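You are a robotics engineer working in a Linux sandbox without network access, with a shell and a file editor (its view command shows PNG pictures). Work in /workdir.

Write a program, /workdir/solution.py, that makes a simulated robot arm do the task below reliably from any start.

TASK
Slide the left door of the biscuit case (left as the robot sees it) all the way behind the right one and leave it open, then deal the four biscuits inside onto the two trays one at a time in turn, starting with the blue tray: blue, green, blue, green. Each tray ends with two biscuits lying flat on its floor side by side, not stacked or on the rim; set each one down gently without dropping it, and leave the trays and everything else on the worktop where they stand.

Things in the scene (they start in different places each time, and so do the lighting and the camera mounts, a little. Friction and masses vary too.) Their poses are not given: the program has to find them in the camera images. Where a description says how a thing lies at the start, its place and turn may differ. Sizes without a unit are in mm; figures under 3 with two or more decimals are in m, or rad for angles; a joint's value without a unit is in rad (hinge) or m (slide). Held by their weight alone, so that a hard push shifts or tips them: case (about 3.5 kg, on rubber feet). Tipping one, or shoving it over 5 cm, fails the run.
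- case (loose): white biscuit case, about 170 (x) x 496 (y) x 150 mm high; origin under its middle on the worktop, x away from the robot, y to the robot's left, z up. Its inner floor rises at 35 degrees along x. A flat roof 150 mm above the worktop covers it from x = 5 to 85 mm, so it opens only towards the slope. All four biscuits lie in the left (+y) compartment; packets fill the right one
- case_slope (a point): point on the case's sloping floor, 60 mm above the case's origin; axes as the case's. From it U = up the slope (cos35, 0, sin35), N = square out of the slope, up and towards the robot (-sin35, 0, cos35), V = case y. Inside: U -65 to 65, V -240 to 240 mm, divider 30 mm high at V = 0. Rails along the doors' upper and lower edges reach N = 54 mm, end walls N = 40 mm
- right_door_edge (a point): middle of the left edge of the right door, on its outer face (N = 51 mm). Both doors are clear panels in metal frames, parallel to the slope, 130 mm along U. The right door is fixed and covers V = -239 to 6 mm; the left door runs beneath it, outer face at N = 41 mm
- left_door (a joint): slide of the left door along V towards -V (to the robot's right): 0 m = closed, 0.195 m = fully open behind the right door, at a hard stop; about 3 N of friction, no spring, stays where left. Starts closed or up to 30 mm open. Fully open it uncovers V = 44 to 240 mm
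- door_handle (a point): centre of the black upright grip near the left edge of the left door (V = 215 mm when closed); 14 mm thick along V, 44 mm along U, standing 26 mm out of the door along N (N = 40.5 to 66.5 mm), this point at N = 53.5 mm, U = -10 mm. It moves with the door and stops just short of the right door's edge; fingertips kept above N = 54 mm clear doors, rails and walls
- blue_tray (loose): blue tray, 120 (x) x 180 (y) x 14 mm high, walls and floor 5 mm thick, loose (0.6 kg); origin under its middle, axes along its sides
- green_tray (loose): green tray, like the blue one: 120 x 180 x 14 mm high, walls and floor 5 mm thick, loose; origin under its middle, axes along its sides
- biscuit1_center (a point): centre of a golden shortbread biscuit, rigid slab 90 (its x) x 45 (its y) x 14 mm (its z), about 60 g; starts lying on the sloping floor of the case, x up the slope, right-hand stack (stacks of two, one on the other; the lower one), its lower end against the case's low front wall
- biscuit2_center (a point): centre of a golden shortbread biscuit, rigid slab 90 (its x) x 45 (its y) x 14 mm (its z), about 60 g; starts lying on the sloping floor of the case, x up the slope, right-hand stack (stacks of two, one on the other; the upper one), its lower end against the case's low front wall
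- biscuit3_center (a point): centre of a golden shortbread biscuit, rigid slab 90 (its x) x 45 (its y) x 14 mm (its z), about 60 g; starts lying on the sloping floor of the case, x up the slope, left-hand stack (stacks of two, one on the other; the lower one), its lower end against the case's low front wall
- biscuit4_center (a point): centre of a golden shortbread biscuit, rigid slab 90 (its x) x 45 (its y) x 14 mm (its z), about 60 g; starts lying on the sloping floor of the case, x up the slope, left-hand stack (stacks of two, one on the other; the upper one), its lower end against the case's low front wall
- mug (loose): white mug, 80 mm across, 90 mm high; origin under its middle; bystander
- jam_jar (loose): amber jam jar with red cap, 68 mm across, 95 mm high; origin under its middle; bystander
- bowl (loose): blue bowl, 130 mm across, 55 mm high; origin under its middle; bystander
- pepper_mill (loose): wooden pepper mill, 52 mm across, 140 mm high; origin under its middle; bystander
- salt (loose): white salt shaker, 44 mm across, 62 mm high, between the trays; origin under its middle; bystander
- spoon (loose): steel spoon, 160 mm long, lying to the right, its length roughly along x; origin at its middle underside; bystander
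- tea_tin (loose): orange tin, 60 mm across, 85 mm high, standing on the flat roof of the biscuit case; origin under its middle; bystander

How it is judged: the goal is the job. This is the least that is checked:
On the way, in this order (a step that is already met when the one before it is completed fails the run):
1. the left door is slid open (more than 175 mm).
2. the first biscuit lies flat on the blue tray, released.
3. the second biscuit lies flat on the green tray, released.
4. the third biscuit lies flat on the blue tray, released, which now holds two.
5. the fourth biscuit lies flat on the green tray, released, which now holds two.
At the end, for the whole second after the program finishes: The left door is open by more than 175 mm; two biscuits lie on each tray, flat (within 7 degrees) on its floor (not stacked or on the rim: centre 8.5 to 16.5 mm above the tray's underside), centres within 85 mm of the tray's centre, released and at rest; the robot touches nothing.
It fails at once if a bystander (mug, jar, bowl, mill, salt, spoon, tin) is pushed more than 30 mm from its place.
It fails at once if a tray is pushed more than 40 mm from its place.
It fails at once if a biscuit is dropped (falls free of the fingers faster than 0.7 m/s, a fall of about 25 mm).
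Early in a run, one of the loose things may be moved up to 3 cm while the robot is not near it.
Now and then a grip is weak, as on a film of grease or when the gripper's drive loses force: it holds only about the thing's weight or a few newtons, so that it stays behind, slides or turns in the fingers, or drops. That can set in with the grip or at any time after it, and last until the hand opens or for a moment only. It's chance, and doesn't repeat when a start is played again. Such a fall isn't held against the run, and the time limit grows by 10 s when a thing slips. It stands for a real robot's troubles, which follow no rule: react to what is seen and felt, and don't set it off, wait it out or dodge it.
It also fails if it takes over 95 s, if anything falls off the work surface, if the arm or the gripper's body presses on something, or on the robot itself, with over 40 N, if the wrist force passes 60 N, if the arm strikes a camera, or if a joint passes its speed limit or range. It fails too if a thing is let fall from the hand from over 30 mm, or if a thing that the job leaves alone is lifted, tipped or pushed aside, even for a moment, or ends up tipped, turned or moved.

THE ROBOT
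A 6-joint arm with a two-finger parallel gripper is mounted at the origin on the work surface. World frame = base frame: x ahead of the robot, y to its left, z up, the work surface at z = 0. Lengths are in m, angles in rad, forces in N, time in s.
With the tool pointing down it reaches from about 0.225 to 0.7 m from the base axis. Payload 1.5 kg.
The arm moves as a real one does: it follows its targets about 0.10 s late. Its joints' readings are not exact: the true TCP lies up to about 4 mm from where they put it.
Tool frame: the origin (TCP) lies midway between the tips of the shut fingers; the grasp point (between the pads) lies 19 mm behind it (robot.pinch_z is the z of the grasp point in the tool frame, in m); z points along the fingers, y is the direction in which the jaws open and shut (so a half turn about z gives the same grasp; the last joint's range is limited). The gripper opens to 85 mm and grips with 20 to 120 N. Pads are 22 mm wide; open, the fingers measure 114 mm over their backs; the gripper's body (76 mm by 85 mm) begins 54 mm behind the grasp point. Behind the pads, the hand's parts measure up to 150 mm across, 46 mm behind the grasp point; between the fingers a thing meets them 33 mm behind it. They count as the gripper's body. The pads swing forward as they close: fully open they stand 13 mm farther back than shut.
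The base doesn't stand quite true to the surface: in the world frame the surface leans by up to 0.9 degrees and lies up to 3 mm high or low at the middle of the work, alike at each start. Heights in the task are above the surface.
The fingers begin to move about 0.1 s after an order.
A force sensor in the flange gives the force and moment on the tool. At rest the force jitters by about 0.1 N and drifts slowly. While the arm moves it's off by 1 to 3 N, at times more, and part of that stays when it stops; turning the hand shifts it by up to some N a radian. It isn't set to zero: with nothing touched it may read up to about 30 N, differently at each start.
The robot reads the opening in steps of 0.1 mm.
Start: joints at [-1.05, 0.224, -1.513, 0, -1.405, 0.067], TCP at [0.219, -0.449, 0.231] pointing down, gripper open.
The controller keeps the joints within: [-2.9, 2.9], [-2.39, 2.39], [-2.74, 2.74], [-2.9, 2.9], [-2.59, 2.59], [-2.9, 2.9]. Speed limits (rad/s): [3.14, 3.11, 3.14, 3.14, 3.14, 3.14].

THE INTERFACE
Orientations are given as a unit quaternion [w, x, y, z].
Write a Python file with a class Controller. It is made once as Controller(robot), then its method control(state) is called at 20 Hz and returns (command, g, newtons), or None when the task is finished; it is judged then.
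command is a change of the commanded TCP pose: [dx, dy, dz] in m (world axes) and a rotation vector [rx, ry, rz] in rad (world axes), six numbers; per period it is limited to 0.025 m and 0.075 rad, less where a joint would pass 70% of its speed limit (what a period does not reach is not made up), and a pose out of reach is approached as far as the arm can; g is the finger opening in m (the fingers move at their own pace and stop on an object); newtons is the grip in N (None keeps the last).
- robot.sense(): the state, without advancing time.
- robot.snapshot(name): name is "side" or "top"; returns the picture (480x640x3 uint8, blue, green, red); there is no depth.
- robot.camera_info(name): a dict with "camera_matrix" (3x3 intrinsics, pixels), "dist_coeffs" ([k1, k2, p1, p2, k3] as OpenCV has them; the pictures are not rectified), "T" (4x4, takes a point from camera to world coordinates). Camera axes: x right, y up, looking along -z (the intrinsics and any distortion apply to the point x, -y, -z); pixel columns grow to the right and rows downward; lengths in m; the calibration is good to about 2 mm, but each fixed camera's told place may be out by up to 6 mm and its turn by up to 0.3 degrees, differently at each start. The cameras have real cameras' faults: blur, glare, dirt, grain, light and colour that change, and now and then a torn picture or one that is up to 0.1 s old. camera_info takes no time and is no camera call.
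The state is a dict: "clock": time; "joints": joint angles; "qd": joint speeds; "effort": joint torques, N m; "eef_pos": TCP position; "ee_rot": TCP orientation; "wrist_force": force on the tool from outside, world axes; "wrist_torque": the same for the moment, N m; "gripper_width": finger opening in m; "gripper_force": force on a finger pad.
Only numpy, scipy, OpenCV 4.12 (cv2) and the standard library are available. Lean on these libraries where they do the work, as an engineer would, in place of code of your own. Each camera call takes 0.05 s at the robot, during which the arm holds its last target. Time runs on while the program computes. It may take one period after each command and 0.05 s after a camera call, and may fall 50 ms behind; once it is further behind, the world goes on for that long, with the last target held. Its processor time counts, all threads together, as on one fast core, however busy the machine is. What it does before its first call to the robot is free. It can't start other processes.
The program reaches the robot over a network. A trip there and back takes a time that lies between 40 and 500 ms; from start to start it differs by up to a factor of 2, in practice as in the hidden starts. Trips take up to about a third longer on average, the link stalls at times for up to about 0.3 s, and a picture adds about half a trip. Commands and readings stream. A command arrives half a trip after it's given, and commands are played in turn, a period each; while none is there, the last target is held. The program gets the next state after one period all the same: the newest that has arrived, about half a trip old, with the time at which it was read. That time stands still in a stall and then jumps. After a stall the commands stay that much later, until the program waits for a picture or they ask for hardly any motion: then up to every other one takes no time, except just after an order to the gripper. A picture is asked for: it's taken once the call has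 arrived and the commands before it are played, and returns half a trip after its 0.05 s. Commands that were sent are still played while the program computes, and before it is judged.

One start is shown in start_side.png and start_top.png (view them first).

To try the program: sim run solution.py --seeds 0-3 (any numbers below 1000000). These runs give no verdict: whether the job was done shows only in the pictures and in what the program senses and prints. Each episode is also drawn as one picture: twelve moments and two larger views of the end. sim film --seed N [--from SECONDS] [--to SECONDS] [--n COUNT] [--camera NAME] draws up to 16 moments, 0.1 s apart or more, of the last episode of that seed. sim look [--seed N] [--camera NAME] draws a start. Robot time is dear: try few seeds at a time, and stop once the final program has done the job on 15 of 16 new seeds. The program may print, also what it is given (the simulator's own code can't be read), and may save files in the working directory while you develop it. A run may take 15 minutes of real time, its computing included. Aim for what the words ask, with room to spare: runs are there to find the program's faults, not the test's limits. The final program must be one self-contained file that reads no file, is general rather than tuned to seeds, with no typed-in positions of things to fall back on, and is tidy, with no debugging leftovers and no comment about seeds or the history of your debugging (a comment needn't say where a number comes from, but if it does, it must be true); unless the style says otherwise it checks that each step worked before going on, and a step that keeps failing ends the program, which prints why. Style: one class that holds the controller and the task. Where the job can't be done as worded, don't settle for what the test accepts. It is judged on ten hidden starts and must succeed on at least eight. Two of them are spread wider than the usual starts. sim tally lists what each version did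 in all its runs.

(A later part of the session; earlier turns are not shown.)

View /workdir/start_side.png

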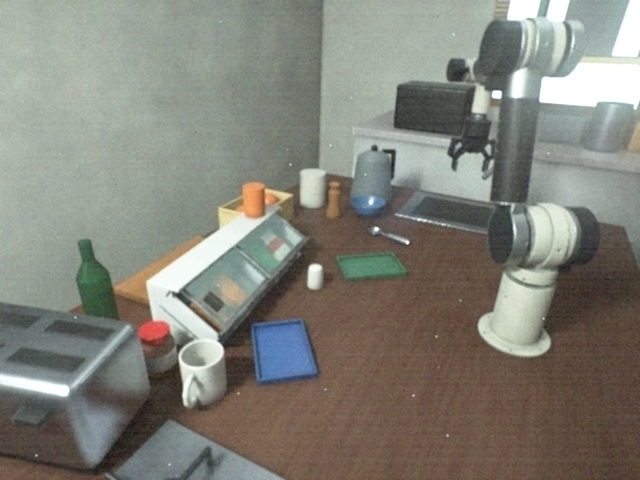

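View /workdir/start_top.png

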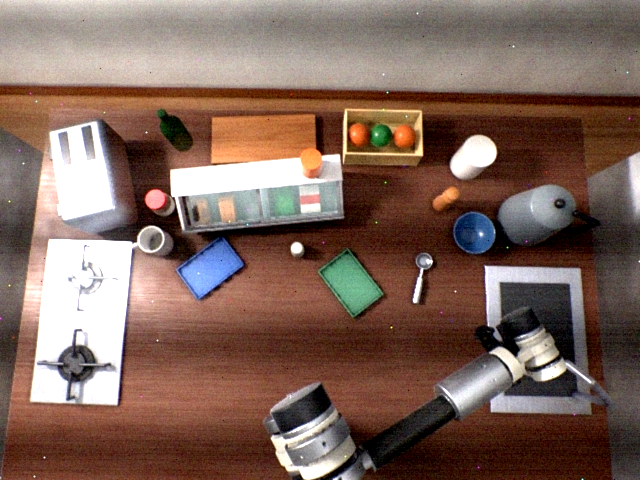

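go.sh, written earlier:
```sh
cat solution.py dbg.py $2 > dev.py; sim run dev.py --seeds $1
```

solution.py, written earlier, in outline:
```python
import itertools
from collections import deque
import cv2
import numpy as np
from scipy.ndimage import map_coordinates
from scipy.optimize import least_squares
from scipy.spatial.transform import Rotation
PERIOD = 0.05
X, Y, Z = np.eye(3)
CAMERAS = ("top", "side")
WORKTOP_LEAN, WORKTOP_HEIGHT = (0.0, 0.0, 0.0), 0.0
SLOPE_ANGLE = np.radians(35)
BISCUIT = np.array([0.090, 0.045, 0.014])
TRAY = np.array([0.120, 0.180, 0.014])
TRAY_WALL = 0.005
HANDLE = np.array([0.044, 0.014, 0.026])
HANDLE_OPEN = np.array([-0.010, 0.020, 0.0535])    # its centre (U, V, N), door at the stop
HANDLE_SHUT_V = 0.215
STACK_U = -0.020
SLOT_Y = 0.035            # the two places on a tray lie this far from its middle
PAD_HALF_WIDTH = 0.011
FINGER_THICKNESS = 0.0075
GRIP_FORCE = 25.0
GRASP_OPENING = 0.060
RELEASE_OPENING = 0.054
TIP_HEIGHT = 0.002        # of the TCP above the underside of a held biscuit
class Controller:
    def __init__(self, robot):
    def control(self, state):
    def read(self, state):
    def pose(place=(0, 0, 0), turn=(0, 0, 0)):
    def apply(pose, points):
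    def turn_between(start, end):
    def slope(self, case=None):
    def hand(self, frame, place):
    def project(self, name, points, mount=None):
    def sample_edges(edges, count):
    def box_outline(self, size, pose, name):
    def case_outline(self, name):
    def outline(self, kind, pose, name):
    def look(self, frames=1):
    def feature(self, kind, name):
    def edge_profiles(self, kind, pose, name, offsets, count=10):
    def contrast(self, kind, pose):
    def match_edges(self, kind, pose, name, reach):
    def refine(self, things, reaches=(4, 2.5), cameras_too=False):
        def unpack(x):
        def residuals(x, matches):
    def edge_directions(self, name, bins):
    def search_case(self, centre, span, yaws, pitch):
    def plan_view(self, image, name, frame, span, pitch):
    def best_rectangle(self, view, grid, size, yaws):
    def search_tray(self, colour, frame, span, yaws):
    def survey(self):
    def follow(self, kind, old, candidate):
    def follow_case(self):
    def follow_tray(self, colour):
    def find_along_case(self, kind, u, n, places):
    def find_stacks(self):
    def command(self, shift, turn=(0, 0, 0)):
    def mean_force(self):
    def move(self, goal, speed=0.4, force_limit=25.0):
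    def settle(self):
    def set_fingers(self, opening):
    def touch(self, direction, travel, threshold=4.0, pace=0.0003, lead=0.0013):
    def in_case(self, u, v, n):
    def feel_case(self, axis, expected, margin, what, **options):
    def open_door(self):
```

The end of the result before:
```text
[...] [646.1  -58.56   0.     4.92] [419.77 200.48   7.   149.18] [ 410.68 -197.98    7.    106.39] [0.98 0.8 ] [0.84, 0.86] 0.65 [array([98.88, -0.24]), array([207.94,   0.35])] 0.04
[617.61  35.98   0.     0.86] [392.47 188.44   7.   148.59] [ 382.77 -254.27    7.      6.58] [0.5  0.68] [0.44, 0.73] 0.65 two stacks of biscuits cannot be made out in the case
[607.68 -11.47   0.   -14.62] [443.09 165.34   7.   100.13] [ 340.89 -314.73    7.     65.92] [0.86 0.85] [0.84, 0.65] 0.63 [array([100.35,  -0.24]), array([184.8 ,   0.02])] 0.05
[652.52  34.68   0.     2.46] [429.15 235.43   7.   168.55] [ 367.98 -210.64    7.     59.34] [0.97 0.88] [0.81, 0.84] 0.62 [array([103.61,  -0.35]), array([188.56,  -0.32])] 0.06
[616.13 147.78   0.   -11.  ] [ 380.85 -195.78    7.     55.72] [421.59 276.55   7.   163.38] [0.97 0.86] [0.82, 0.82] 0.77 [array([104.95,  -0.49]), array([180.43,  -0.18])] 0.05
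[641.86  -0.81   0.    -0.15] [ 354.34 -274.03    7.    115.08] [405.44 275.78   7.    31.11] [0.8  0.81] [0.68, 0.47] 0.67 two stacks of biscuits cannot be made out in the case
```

```bash
cd /workdir; time bash go.sh 2-3
```

```text
seed 2: ran (19.48 s, 0.63 s of it while the program computed)
  peaks (forces smoothed over 0.04 s; joint_speed as a share of its limit): {'wrist_N': 5.67, 'joint_speed': 0.38}
  printed:
    tag 02349
    case [630.5   6.6   0.   -2.1] {'blue': array([ 446.3, -238.6,    7. ,  171.6]), 'green': array([355.9, 281.8,   7. ,  34.3])}
    8.4-18.1 touch [-0. -1. -0.] None F [2.6 2.4 2.2 2.4 2.2] w -0.0
    Stopped at 18.1 s: the door's stop is not where the cameras show it
    end 18.0667
seed 3: ran (19.32 s, 0.55 s of it while the program computed)
  peaks (forces smoothed over 0.04 s; joint_speed as a share of its limit): {'wrist_N': 7.73, 'joint_speed': 0.35}
  printed:
    tag 15384
    case [646.1 -58.7   0.    4.9] {'blue': array([420.3, 200.5,   7. , 148.8]), 'green': array([ 411. , -197.5,    7. ,  106.4])}
    8.2-17.9 touch [ 0.1 -1.  -0. ] None F [4.9 5.  5.  4.6 4.9] w -0.0
    Stopped at 17.9 s: the door's stop is not where the cameras show it
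    end 17.9083
seed 2 drawn, picture: /workdir/pics/film_14_2.png
seed 3 drawn, picture: /workdir/pics/film_14_3.png
2 run

real	0m21.360s
user	0m0.037s
sys	0m0.007s
```

View /workdir/pics/film_14_2.png

```bash
cd /workdir; cat > lg.py <<'E'
import pickle,sys,numpy as np
from solution import *
np.set_printoptions(precision=1,suppress=True,linewidth=200)
R=pickle.load(open('d/r%s.pkl'%sys.argv[1],'rb'));S=R['looks'][-1]['case']@Controller.pose(.06*Z,-SLOPE_ANGLE*Y);I=np.linalg.inv(S)
if len(sys.argv)>5:I=np.eye(4)
for st,tg,tcp,o in R['log'][::int(sys.argv[4])]:
    if float(sys.argv[2])<st['clock']<float(sys.argv[3]):print('%.2f'%st['clock'],(I@tg)[:3,3]*1e3,(I@tcp)[:3,3]*1e3,I[:3,:3]@(st['wrist_force']-R['log'][0][0]['wrist_force']),'%.1f %.1f %.1f'%(o*1e3,st['gripper_width']*1e3,st['gripper_force']),st['wrist_torque']*100)
E
python3 lg.py 02349 0 12 2
```

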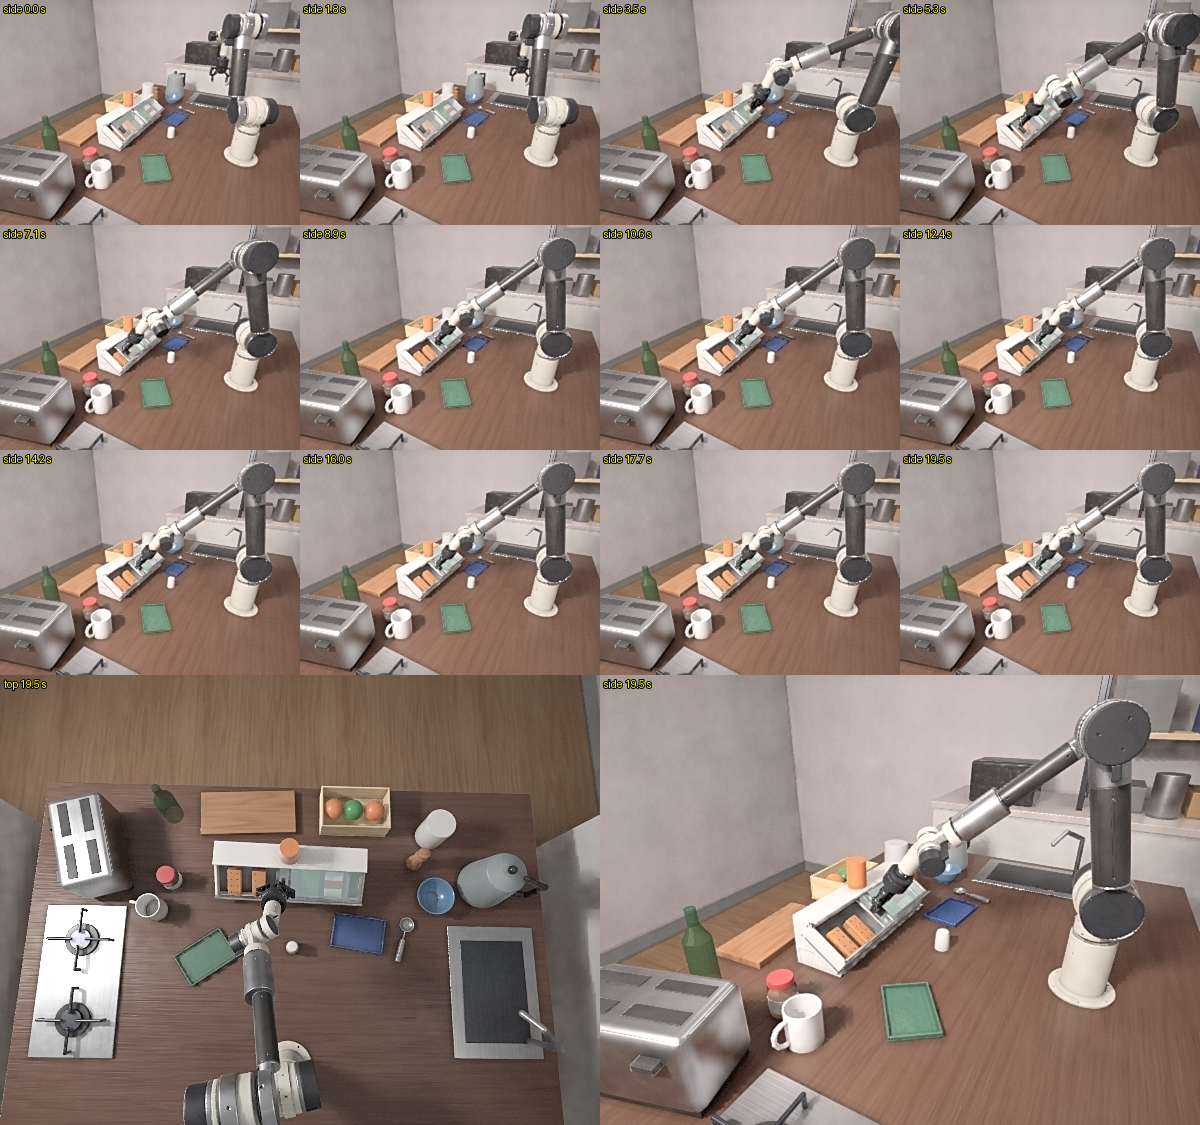

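```text
1.68 [-223.9 -466.6  364.7] [-225.2 -470.6  366.1] [ 0.1 -0.1  0.1] 0.0 85.3 0.0 [ 11.9 -24.8   5.8]
1.77 [-218.8 -449.3  359.1] [-225.2 -470.5  366.1] [ 0.1 -0.3  0.4] 0.0 85.3 0.0 [ 11.  -25.5   6.2]
1.88 [-209.8 -419.5  349.2] [-223.3 -469.4  366.9] [ 0.1 -2.1  0.7] 0.0 76.5 0.0 [  3.7 -20.4   6.6]
1.97 [-199.3 -384.6  337.7] [-219.6 -457.8  362.9] [ 0.  -1.3  0.6] 0.0 63.9 0.0 [  3.9 -19.1   6.6]
2.08 [-188.8 -349.5  326.1] [-211.1 -428.2  352.9] [-0.4 -1.  -1. ] 0.0 47.7 0.0 [ 10.9 -21.1   5.7]
2.17 [-178.2 -314.4  314.6] [-200.4 -393.5  341.9] [ 0.1  1.  -0. ] 0.0 32.1 0.0 [ 17.  -19.1   6.4]
2.27 [-167.7 -279.3  303. ] [-190.2 -361.1  331.6] [ 0.9 -0.4 -0.7] 0.0 17.4 0.0 [ 17.2 -17.7   5.6]
2.37 [-157.1 -244.2  291.4] [-179.2 -326.   320.1] [-0.3  0.8  0.8] 0.0 2.1 0.0 [ 19.2 -16.1   4. ]
2.48 [-146.6 -209.1  279.9] [-168.  -289.8  308.2] [-1.  -0.8  0.6] 0.0 0.0 0.0 [ 20.5 -12.8   4.1]
2.58 [-136.  -174.   268.3] [-156.8 -254.3  296.1] [1.1 0.6 1.5] 0.0 0.0 0.0 [ 22.5 -11.8   4.8]
2.67 [-125.5 -138.9  256.7] [-147.1 -222.1  285.6] [-1.5  0.5  0.5] 0.0 0.0 0.0 [22.7 -9.4  3.9]
2.77 [-114.9 -103.7  245.1] [-135.5 -184.   273.2] [-0.5  2.  -0.6] 0.0 0.0 0.0 [25.  -5.   3.7]
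2.88 [-104.4  -68.6  233.6] [-124.8 -148.9  261.7] [-0.8  1.   0.5] 0.0 0.0 0.0 [26.  -4.2  4.9]
2.98 [-93.8 -33.5 222. ] [-114.  -113.7  250.3] [ 0.2  0.  -0. ] 0.0 0.0 0.0 [27.6  0.7  3.4]
3.08 [-83.3   1.6 210.4] [-101.7  -78.5  240.5] [0.  0.7 0.6] 0.0 0.0 0.0 [25.9  2.2  2. ]
3.17 [-72.7  36.7 198.8] [-91.3 -46.2 230.6] [0.7 1.  0.7] 0.0 0.0 0.0 [27.6  3.1  2.5]
3.27 [-62.2  71.8 187.3] [-83.7 -11.4 218.1] [-0.4  0.6  0.9] 0.0 0.0 0.0 [28.6  8.5  3.8]
3.37 [-51.6 106.9 175.7] [-76.   23.  205.7] [-0.3  0.3  1.2] 0.0 0.0 0.0 [29.1 12.5  2.6]
3.47 [-41.1 142.  164.1] [-64.9  58.  194.3] [-0.9  1.3  2.3] 0.0 0.0 0.0 [28.3 12.5  1.8]
3.58 [-30.6 177.1 152.5] [-53.1  95.8 181.9] [1.  1.7 1.2] 0.0 0.0 0.0 [27.9 16.3  1.7]
3.67 [-20.5 210.6 141.5] [-43.2 127.8 171.4] [ 0.3 -0.3  1.9] 0.0 0.0 0.0 [28.5 19.2  1. ]
3.77 [-13.2 234.7 133.6] [-31.5 165.7 158.9] [-1.   2.6  2.2] 0.0 0.0 0.0 [27.4 21.1  0.7]
3.88 [-10.2 244.8 130.2] [-21.2 199.6 147.7] [0.2 2.8 2.3] 0.0 0.0 0.0 [32.3 21.6  1.9]
3.98 [-10.  245.5 130. ] [-13.6 226.6 138.3] [-0.1  3.7  0.8] 0.0 0.0 0.0 [33.8 23.5  3.4]
4.07 [-10.  245.5 130. ] [-10.2 240.  133.3] [0.5 2.7 0. ] 0.0 0.0 0.0 [32.4 23.4  4.3]
4.17 [-10.  245.5 130. ] [ -9.5 243.5 131.7] [-1.2  1.6  1.5] 0.0 0.0 0.0 [28.8 26.8 -0.5]
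4.27 [-10.  245.5 130. ] [ -9.1 243.7 131.7] [-0.1  1.6  1.4] 0.0 0.0 0.0 [25.9 25.6 -0.4]
4.37 [-10.  245.5 130. ] [ -9.  243.9 131.5] [-0.1  1.4  1.5] 0.0 0.0 0.0 [27.7 26.1 -1.4]
4.47 [-10.  245.5 130. ] [ -9.1 244.4 131. ] [0.1 2.1 1.6] 0.0 0.0 0.0 [26.2 25.4  0.7]
4.57 [-10.  245.5 130. ] [ -9.4 244.8 130.7] [0.1 2.1 1.6] 0.0 0.0 0.0 [26.5 28.4 -1.3]
4.67 [-10.  245.5 130. ] [ -9.6 245.1 130.6] [0.2 1.8 1.8] 0.0 0.0 0.0 [25.9 27.9 -0.6]
5.11 [ -9.6 245.1 129.6] [ -9.6 245.2 130.4] [0.2 1.7 1.2] 0.0 0.0 0.0 [26.2 27.1 -0.8]
5.22 [ -9.7 245.2 117.6] [ -9.6 245.3 130.4] [-0.3  1.9  1.6] 0.0 0.0 0.0 [26.2 26.8  0.7]
5.32 [ -9.9 245.4  97.9] [ -9.5 245.9 129.7] [-0.1  1.8  1.4] 0.0 0.0 0.0 [24.9 26.  -2.5]
5.42 [-10.  245.5  85.9] [ -9.1 249.  121.6] [-1.   3.   3.3] 0.0 0.0 0.0 [27.1 26.1 -0.8]
5.51 [-10.  245.5  84.6] [ -9.8 249.6 104.9] [-1.7  2.   2.1] 0.0 0.0 0.0 [28.5 27.3 -0.9]
5.62 [-10.  245.5  79.6] [-12.4 248.4  87.7] [-0.4  2.   0.7] 0.0 0.0 0.0 [26.3 28.5  0.1]
5.72 [-10.  245.5  72.7] [-12.4 247.3  83.7] [-0.3  1.5  1.5] 0.0 0.0 0.0 [25.8 27.6 -2. ]
5.82 [-10.  245.5  65.8] [ -9.7 247.5  81.5] [-0.4  2.   1.8] 0.0 0.0 0.0 [26.3 25.8  0.2]
5.92 [-10.  245.5  58.9] [ -9.1 247.   74.9] [-0.6  1.7  2. ] 0.0 0.0 0.0 [26.6 25.9 -2.5]
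6.02 [-10.  245.5  53.9] [ -9.9 246.1  67.1] [-0.7  2.1  1.2] 0.0 0.0 0.0 [26.1 27.1 -0.9]
6.12 [-10.  245.3  53.5] [-10.1 245.8  60.3] [-0.6  1.8  1.7] 0.0 0.0 0.0 [26.2 26.2 -1. ]
6.21 [-10.  241.9  53.5] [-10.2 245.5  54.9] [-0.4  1.9  1.1] 0.0 0.0 0.0 [27.2 26.1 -0.4]
6.32 [-10.  234.   53.5] [-10.5 245.1  52.7] [-0.4  1.3  1. ] 0.0 0.0 0.0 [26.5 29.1  0.2]
6.42 [-10.  223.   53.5] [ -9.3 244.1  52.1] [-0.7  2.6  0.9] 0.0 0.0 0.0 [29.1 27.2  1.1]
6.52 [-10.  211.4  53.5] [ -8.6 238.   51.8] [-0.4  2.3  1.2] 0.0 0.0 0.0 [29.8 23.6  1.1]
6.61 [-10.  199.9  53.5] [ -9.4 227.5  52.2] [-1.2  2.1  0.4] 0.0 0.0 0.0 [26.1 27.7 -2.4]
6.72 [-10.  188.3  53.5] [ -9.2 214.1  53. ] [-0.2  3.  -0.3] 0.0 0.0 0.0 [26.6 27.5 -1.2]
6.82 [-10.  176.8  53.5] [ -8.8 203.5  53.4] [ 1.   7.4 -2.5] 0.0 -0.0 1.9 [86.  22.6 42.8]
6.92 [-10.  165.2  53.5] [ -9.  191.9  53.5] [ 1.3  5.8 -1.5] 0.0 -0.0 1.8 [81.2  5.6 40.4]
7.02 [-10.  153.7  53.5] [ -9.1 180.   53.5] [ 1.5  5.9 -2.2] 0.0 -0.0 1.8 [80.7 -1.1 40.6]
7.12 [-10.  142.1  53.5] [ -9.2 168.2  53.5] [ 2.4  6.4 -2.2] 0.0 -0.0 1.8 [79.7 -8.5 41.4]
7.22 [-10.  130.6  53.5] [ -9.4 156.5  53.5] [ 1.8  6.3 -1.8] 0.0 -0.0 1.8 [ 80.8 -11.   42.9]
7.32 [-10.  119.   53.5] [ -9.5 144.9  53.5] [ 0.6  5.7 -1.1] 0.0 -0.0 1.8 [ 79.8 -14.7  42.1]
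7.42 [-10.  107.4  53.5] [ -9.6 133.3  53.5] [ 1.7  5.5 -2. ] 0.0 -0.0 1.8 [80.3 -8.1 41.9]
7.52 [-10.   95.9  53.5] [ -9.7 121.7  53.5] [ 1.8  6.  -2.3] 0.0 -0.0 1.8 [80.3 -7.1 42.7]
7.62 [-10.   84.3  53.5] [ -9.8 110.1  53.5] [ 1.8  5.3 -1.4] 0.0 -0.0 1.8 [80.  -4.8 42.4]
7.71 [-10.   72.8  53.5] [-9.9 99.5 53.5] [ 0.8  5.8 -2.3] 0.0 -0.0 1.8 [80.4 -4.5 41.5]
7.81 [-10.   61.3  53.5] [-9.9 87.9 53.5] [ 0.5  5.5 -1.5] 0.0 -0.0 1.8 [81.6 -2.3 41.1]
7.92 [-10.   51.5  53.5] [-10.   75.4  53.5] [ 1.   5.6 -1.7] 0.0 -0.0 1.8 [81.1 -0.3 41.5]
8.02 [-10.   45.8  53.5] [-10.1  63.9  53.5] [ 1.3  5.7 -1.5] 0.0 -0.0 1.8 [78.7  0.4 41.1]
8.12 [-10.   44.5  53.5] [-10.2  53.4  53.5] [ 1.5  5.8 -1.2] 0.0 -0.0 1.7 [73.6  4.  35.8]
8.22 [-10.   44.5  53.5] [-10.2  46.4  53.5] [ 0.4  4.8 -1.3] 0.0 -0.0 1.5 [68.6  7.7 32.7]
8.32 [-10.   44.5  53.5] [-10.2  44.   53.5] [ 0.2  5.  -0.7] 0.0 -0.0 1.4 [67.5 13.1 31. ]
8.42 [-10.2  43.3  53.5] [-10.2  43.9  53.5] [0.4 4.4 0.1] 0.0 -0.0 1.1 [57.1 11.1 23.2]
8.52 [-10.2  42.7  53.5] [-10.3  43.9  53.5] [0.8 4.  0.1] 0.0 -0.0 0.9 [54.4  7.9 20.6]
8.61 [-10.2  42.6  53.5] [-10.4  44.   53.5] [0.6 2.9 0.9] 0.0 -0.0 0.5 [38.   9.3 10.6]
8.71 [-10.2  42.6  53.5] [-10.3  43.9  53.4] [-0.9  5.1  3.3] 0.0 -0.0 1.5 [67.1 31.4 27.7]
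8.81 [-10.2  42.4  53.5] [-10.3  43.7  53.4] [-0.4  4.5  4. ] 0.0 -0.0 1.5 [65.7 32.4 28.8]
8.92 [-10.2  42.3  53.5] [-10.3  43.6  53.4] [-0.9  4.8  4. ] 0.0 -0.0 1.5 [66.6 34.7 28. ]
9.01 [-10.2  42.   53.5] [-10.4  43.3  53.3] [-1.   5.2  4.2] 0.0 -0.0 1.5 [67.3 34.4 28.3]
9.12 [-10.2  41.8  53.5] [-10.3  43.1  53.3] [-0.6  5.4  4.6] 0.0 -0.0 1.5 [66.1 34.8 27.2]
9.22 [-10.2  41.5  53.5] [-10.3  42.8  53.3] [-1.1  5.1  4. ] 0.0 -0.0 1.5 [67.  34.4 26. ]
9.31 [-10.2  41.2  53.5] [-10.3  42.5  53.2] [-0.7  5.1  3.8] 0.0 -0.0 1.5 [67.9 33.6 26.8]
9.41 [-10.2  40.9  53.5] [-10.3  42.2  53.2] [-1.   5.2  4.4] 0.0 -0.0 1.5 [66.2 31.7 27.1]
9.52 [-10.2  40.6  53.5] [-10.3  41.9  53.3] [-2.   5.   0.8] 0.0 -0.0 1.5 [73.3 52.8 29.4]
9.61 [-10.2  40.3  53.5] [-10.3  41.6  53.3] [-1.8  5.3  0.7] 0.0 -0.0 1.5 [72.1 50.6 28.5]
9.62 [-10.2  40.3  53.5] [-10.3  41.6  53.3] [-2.   5.1  0.5] 0.0 -0.0 1.5 [72.3 51.5 29.2]
9.82 [-10.2  39.7  53.5] [-10.3  41.   53.3] [-2.5  5.4 -0.4] 0.0 -0.0 1.5 [72.9 54.2 29.2]
9.92 [-10.2  39.5  53.5] [-10.3  40.8  53.3] [-2.2  4.9 -0.7] 0.0 -0.0 1.5 [74.4 52.8 30.9]
10.02 [-10.2  39.3  53.5] [-10.2  40.6  53.3] [-3.4  5.2 -0.6] 0.0 -0.0 1.5 [76.5 73.1 29.8]
10.12 [-10.2  38.9  53.5] [-10.2  40.2  53.3] [-3.2  5.  -1.1] 0.0 -0.0 1.5 [77.4 74.3 27.5]
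10.22 [-10.2  38.7  53.5] [-10.2  40.   53.3] [-3.   5.2 -0.9] 0.0 -0.0 1.5 [74.7 70.  29.7]
10.32 [-10.2  38.4  53.5] [-10.   39.7  53.4] [-3.6  5.3 -0.4] 0.0 -0.0 1.5 [76.3 78.6 29.4]
10.41 [-10.2  38.2  53.5] [-9.9 39.5 53.4] [-3.2  5.3 -0.1] 0.0 -0.0 1.5 [75.  74.9 29.9]
10.52 [-10.2  37.9  53.5] [-10.   39.2  53.4] [-3.4  5.1 -0.7] 0.0 -0.0 1.5 [75.5 73.9 28.6]
10.62 [-10.2  37.6  53.5] [-10.   38.9  53.4] [-3.3  5.  -0.6] 0.0 -0.0 1.5 [76.2 72.3 30.2]
10.72 [-10.2  37.4  53.5] [-9.8 38.7 53.4] [-3.1  5.6  0. ] 0.0 -0.0 1.4 [72.3 75.3 26.5]
10.82 [-10.2  37.2  53.5] [-9.8 38.5 53.4] [-3.3  4.9 -0.2] 0.0 -0.0 1.5 [74.  78.7 28. ]
10.92 [-10.2  36.9  53.5] [-9.7 38.2 53.4] [-3.3  4.8  0.1] 0.0 -0.0 1.5 [76.2 75.1 28.4]
11.02 [-10.2  36.7  53.5] [-9.8 38.  53.4] [-3.3  4.8  0. ] 0.0 -0.0 1.5 [75.7 75.4 29.4]
11.11 [-10.2  36.4  53.5] [-9.8 37.7 53.4] [-2.9  5.1  0. ] 0.0 -0.0 1.5 [74.5 71.4 29.3]
11.21 [-10.2  36.2  53.5] [-9.8 37.5 53.4] [-2.6  4.8 -0.2] 0.0 -0.0 1.5 [74.4 71.5 28.6]
11.31 [-10.2  36.   53.5] [-9.8 37.4 53.4] [-1.9  5.   1.4] 0.0 -0.0 1.5 [72.2 59.4 29.4]
11.42 [-10.2  35.8  53.5] [-9.8 37.1 53.4] [-1.7  5.3  0.1] 0.0 -0.0 1.5 [73.3 55.7 30.4]
11.52 [-10.2  35.5  53.5] [-9.8 36.8 53.4] [-1.6  4.9  0.2] 0.0 -0.0 1.5 [72.1 50.  29.1]
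11.61 [-10.2  35.5  53.5] [-9.8 36.8 53.4] [-1.7  6.2  0.5] 0.0 -0.0 2.0 [85.9 46.7 38. ]
11.72 [-10.2  35.4  53.5] [-9.8 36.7 53.4] [-0.9  7.3 -0.2] 0.0 -0.0 2.7 [106.2  38.4  55.1]
11.82 [-10.2  35.4  53.5] [-9.8 36.7 53.4] [-1.6  7.2  0.3] 0.0 -0.0 2.7 [107.1  49.2  55.8]
11.91 [-10.2  35.4  53.5] [-9.8 36.7 53.4] [-1.5  7.6  0.2] 0.0 -0.0 2.7 [106.9  46.8  53.9]
```

```bash
cd /workdir; cat > kin.py <<'E'
import pickle,glob,numpy as np
from scipy.spatial.transform import Rotation as Rot
from scipy.optimize import least_squares
np.set_printoptions(precision=4,suppress=True,linewidth=200)
AX=np.array([[0,0,1],[0,1,0],[0,-1,0],[0,0,1],[0,-1,0],[0,0,1.]])
def fk(q,o):
    R=Rot.identity(len(q));p=np.zeros((len(q),3))
    offs=[(0,0,0),(0,o[0],o[1]),(o[2],0,o[3]),(o[4],0,o[5]),(0,0,0),(0,o[6],0)]
    for i in range(6):
        p=p+R.apply(offs[i]);R=R*Rot.from_rotvec(q[:,i:i+1]*AX[i])
    return p+R.apply([0,0,o[7]]),R
if __name__=='__main__':
  S=[l[0] for f in glob.glob('d/r*.pkl') for l in pickle.load(open(f,'rb'))['log'][:170:2]]
  q=np.array([s['joints'] for s in S]);p=np.array([s['eef_pos'] for s in S]);R=Rot.from_quat([s['ee_rot'] for s in S],scalar_first=True)
  r=least_squares(lambda o:(fk(q,o)[0]-p).ravel(),np.ones(8)*.1);print(r.x,np.abs(r.fun).max());d=(fk(q,r.x)[1].inv()*R).as_rotvec();print(d[::20]);print(q[::6])
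E
python3 kin.py; python3 lg.py 02349 12 19 12;  python3 lg.py 15384 7.5 19 4|head -40
```

```text
[ 0.0126  0.2616 -0.      0.3574  0.      0.4254 -0.0459  0.3084] 3.7470027081099033e-16
[[-0.      0.      3.1416]
 [ 0.      0.      3.1416]
 [-0.      0.      3.1416]
 [-0.     -0.      3.1416]
 [ 0.      0.      3.1416]
 [ 0.     -0.      3.1416]
 [-0.      0.      3.1416]
 [ 0.      0.      3.1416]
 [ 0.      0.      3.1416]]
[[-1.0504  0.2244 -1.5139  0.0001 -1.4046  0.0666]
 [-0.9128  0.041  -1.7304  0.0251 -1.3032  0.0841]
 [-0.3534 -0.285  -2.0944 -0.002  -1.0723  0.3473]
 [ 0.2878 -0.2    -2.154  -0.2783 -0.8181  0.8281]
 [ 0.6339  0.1876 -1.9153 -0.6295 -0.6506  1.136 ]
 [ 0.6532  0.2294 -1.8839 -0.6594 -0.6402  1.1511]
 [ 0.6372  0.2922 -1.8663 -0.6922 -0.5904  1.1759]
 [ 0.5973  0.3955 -1.8324 -0.7477 -0.523   1.2185]
 [ 0.5384  0.3743 -1.8787 -0.7576 -0.4736  1.1847]
 [ 0.4112  0.2985 -1.9755 -0.7088 -0.3913  1.0443]
 [ 0.2723  0.2456 -2.0332 -0.579  -0.3244  0.8098]
 [ 0.2067  0.2298 -2.0444 -0.4826 -0.3041  0.6644]
 [ 0.2043  0.2298 -2.0444 -0.4766 -0.3027  0.6563]
 [ 0.2012  0.2293 -2.0445 -0.4716 -0.3022  0.6494]
 [ 0.1972  0.2284 -2.0445 -0.4648 -0.3011  0.6393]
 [-0.9883  0.1316 -1.626   0.0174 -1.3472  0.0564]
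 [-0.4906 -0.2446 -2.0545  0.0595 -1.0818  0.1514]
 [ 0.1421 -0.2421 -2.1773 -0.1468 -0.7593  0.498 ]
 [ 0.4839  0.0613 -2.0547 -0.4808 -0.504   0.7694]
 [ 0.4889  0.0726 -2.0489 -0.4917 -0.4977  0.7759]
 [ 0.4733  0.1736 -2.0235 -0.5465 -0.4231  0.8228]
 [ 0.4453  0.2749 -1.9917 -0.616  -0.3565  0.8837]
 [ 0.3691  0.2663 -2.0028 -0.5339 -0.319   0.7418]
 [ 0.2192  0.2424 -2.0106 -0.2683 -0.2895  0.362 ]
 [ 0.0779  0.2408 -1.9829  0.0155 -0.3032 -0.0247]
 [-0.0002  0.2489 -1.9538  0.1503 -0.3297 -0.2141]
 [-0.005   0.2507 -1.951   0.1598 -0.3333 -0.2261]
 [-0.0108  0.2518 -1.9493  0.1688 -0.3359 -0.239 ]
 [-0.0125  0.2522 -1.9481  0.1745 -0.3376 -0.2461]]
12.11 [-10.2  35.4  53.5] [-9.8 36.7 53.4] [-1.4  7.3  0.2] 0.0 -0.0 2.6 [104.6  45.1  53.1]
12.72 [-10.2  35.4  53.5] [-9.8 36.8 53.4] [-1.3  7.3  0.4] 0.0 -0.0 2.6 [103.6  46.   54.9]
13.31 [-10.2  35.4  53.5] [-9.8 36.7 53.4] [-1.5  7.1  0.2] 0.0 -0.0 2.6 [105.3  44.4  53.3]
13.92 [-10.2  35.4  53.5] [-9.8 36.7 53.4] [-1.2  7.4  0.2] 0.0 -0.0 2.6 [104.   44.9  52.7]
14.51 [-10.2  35.4  53.5] [-9.8 36.7 53.4] [-1.4  7.3  0.3] 0.0 -0.0 2.6 [103.6  44.9  53.7]
15.12 [-10.2  35.4  53.5] [-9.8 36.8 53.4] [-1.4  7.3  0.4] 0.0 -0.0 2.6 [103.8  45.8  53.5]
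15.71 [-10.2  35.4  53.5] [-9.8 36.7 53.4] [-1.2  7.2  0.1] 0.0 -0.0 2.6 [105.   46.6  53.1]
16.32 [-10.2  35.4  53.5] [-9.8 36.7 53.4] [-1.4  7.2  0.4] 0.0 -0.0 2.6 [103.7  43.9  53.1]
16.79 [-10.2  35.4  53.5] [-9.8 36.7 53.4] [-1.1  7.2  0.2] 0.0 -0.0 2.6 [105.5  44.6  52.8]
17.52 [-10.2  35.4  53.5] [-9.8 36.8 53.4] [-1.1  7.1  0.6] 0.0 -0.0 2.6 [104.5  45.9  54.5]
7.61 [-10.   56.   53.5] [-10.3  88.6  52.1] [-3.   5.  -2.9] 0.0 -0.0 1.9 [57.7 54.2 44.2]
7.81 [-10.   44.7  53.5] [-8.9 65.4 53.9] [-4.3  2.8 -1.9] 0.0 -0.0 1.8 [51.7 75.7 38.3]
8.01 [-10.   44.5  53.5] [-8.7 47.1 54. ] [-3.8  2.9 -2. ] 0.0 -0.0 1.5 [40.5 70.8 32. ]
8.21 [-8.8 43.9 53.9] [-8.8 44.2 53.9] [-3.6  1.3  0.5] 0.0 -0.0 0.7 [15.9 52.4 12.5]
8.41 [-8.8 42.9 53.9] [-8.9 44.2 53.8] [-1.5  0.7  0.7] 0.0 -0.0 0.4 [ 8.4 25.3  9.2]
8.60 [-8.8 42.3 53.9] [-8.9 43.6 53.7] [-1.   3.5  2.8] 0.0 -0.0 1.5 [37.8 17.  31.6]
8.81 [-8.8 41.6 53.9] [-9.  42.9 53.6] [-0.   3.4  2.4] 0.0 -0.0 1.5 [39.3 -1.9 34.5]
9.01 [-8.8 40.8 53.9] [-9.4 42.1 53.5] [1.  3.7 1.6] 0.0 -0.0 1.5 [ 41.  -15.6  34.6]
9.20 [-8.8 40.  53.9] [-9.6 41.3 53.5] [0.8 3.5 1.3] 0.0 -0.0 1.5 [ 41.7 -20.1  35.4]
9.41 [-8.8 39.2 53.9] [-9.9 40.5 53.4] [0.9 3.9 1.2] 0.0 -0.0 1.5 [ 42.5 -20.6  36.6]
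9.61 [-8.8 38.5 53.9] [-9.9 39.8 53.4] [1.3 5.1 1.7] 0.0 -0.0 2.3 [ 64.9 -23.3  51.7]
9.80 [-8.8 38.5 53.9] [-9.9 39.8 53.4] [1.5 7.1 2.2] 0.0 -0.0 3.4 [ 96.1 -21.1  72.9]
10.01 [-8.8 38.5 53.9] [-9.9 39.8 53.4] [1.5 7.  2.3] 0.0 -0.0 3.3 [ 94.5 -19.6  71.3]
10.21 [-8.8 38.5 53.9] [-9.9 39.8 53.4] [1.5 7.3 2.4] 0.0 -0.0 3.3 [ 96.3 -19.4  71.2]
10.41 [-8.8 38.5 53.9] [-9.9 39.8 53.4] [1.6 7.1 2.2] 0.0 -0.0 3.3 [ 94.5 -19.8  73.1]
10.61 [-8.8 38.5 53.9] [-9.9 39.8 53.4] [1.7 7.2 2.2] 0.0 -0.0 3.3 [ 94.2 -20.6  71. ]
10.81 [-8.8 38.5 53.9] [-9.9 39.8 53.4] [1.5 7.3 2.5] 0.0 -0.0 3.3 [ 95.2 -21.   72.3]
11.01 [-8.8 38.5 53.9] [-9.9 39.8 53.4] [1.7 7.5 2.2] 0.0 -0.0 3.3 [ 95.5 -19.4  72.4]
11.21 [-8.8 38.5 53.9] [-9.9 39.8 53.4] [1.6 7.3 2.1] 0.0 -0.0 3.3 [ 95.8 -19.8  71.7]
11.41 [-8.8 38.5 53.9] [-9.9 39.8 53.4] [1.7 7.4 2.2] 0.0 -0.0 3.3 [ 94.5 -20.1  73.1]
11.61 [-8.8 38.5 53.9] [-9.9 39.8 53.4] [1.6 7.3 2.3] 0.0 -0.0 3.3 [ 95.8 -20.3  73.5]
11.81 [-8.8 38.5 53.9] [-9.9 39.8 53.4] [1.2 7.4 2.1] 0.0 -0.0 3.3 [ 94.3 -20.3  71.2]
12.01 [-8.8 38.5 53.9] [-9.9 39.8 53.4] [1.5 7.1 2.3] 0.0 -0.0 3.3 [ 95.1 -20.1  72. ]
12.21 [-8.8 38.5 53.9] [-9.9 39.8 53.4] [1.4 7.6 2.5] 0.0 -0.0 3.3 [ 95.8 -18.4  72.1]
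12.41 [-8.8 38.5 53.9] [-9.9 39.8 53.4] [1.6 6.9 2.1] 0.0 -0.0 3.3 [ 95.1 -20.5  72. ]
12.61 [-8.8 38.5 53.9] [-9.9 39.8 53.4] [1.4 7.5 2.2] 0.0 -0.0 3.3 [ 94.5 -19.8  72.3]
12.80 [-8.8 38.5 53.9] [-9.9 39.8 53.4] [1.5 7.3 2. ] 0.0 -0.0 3.3 [ 95.  -20.4  71.9]
12.99 [-8.8 38.5 53.9] [-9.9 39.8 53.4] [1.4 7.3 2.1] 0.0 -0.0 3.3 [ 93.6 -19.2  71.6]
13.21 [-8.8 38.5 53.9] [-9.9 39.8 53.4] [1.6 7.5 2.5] 0.0 -0.0 3.3 [ 94.8 -19.7  71.8]
13.40 [-8.8 38.5 53.9] [-9.9 39.8 53.4] [1.6 7.2 2.3] 0.0 -0.0 3.3 [ 94.6 -20.1  71.5]
13.61 [-8.8 38.5 53.9] [-9.9 39.8 53.4] [1.3 7.5 2.2] 0.0 -0.0 3.3 [ 94.9 -20.9  71.9]
13.81 [-8.8 38.5 53.9] [-9.9 39.8 53.4] [1.3 7.1 2.4] 0.0 -0.0 3.3 [ 94.7 -20.9  72.2]
14.01 [-8.8 38.5 53.9] [-9.9 39.8 53.4] [1.4 7.3 2.2] 0.0 -0.0 3.3 [ 95.1 -20.8  71.6]
14.20 [-8.8 38.5 53.9] [-9.9 39.8 53.4] [1.2 7.5 2. ] 0.0 -0.0 3.3 [ 95.5 -19.4  72.4]
14.41 [-8.8 38.5 53.9] [-9.9 39.8 53.4] [1.5 7.2 2. ] 0.0 -0.0 3.3 [ 94.8 -20.   70.2]
14.60 [-8.8 38.5 53.9] [-9.9 39.8 53.4] [1.1 7.3 2.3] 0.0 -0.0 3.3 [ 94.3 -20.   71.7]
14.81 [-8.8 38.5 53.9] [-9.9 39.8 53.4] [1.4 7.2 2.4] 0.0 -0.0 3.3 [ 93.9 -19.9  71.5]
15.01 [-8.8 38.5 53.9] [-9.9 39.8 53.4] [1.2 7.1 2.1] 0.0 -0.0 3.3 [ 94.3 -19.9  72.4]
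15.21 [-8.8 38.5 53.9] [-9.9 39.8 53.4] [1.3 7.5 2.3] 0.0 -0.0 3.3 [ 93.7 -19.1  72.1]
15.41 [-8.8 38.5 53.9] [-9.9 39.8 53.4] [1.4 7.1 2.5] 0.0 -0.0 3.3 [ 94.8 -18.5  71.8]
```

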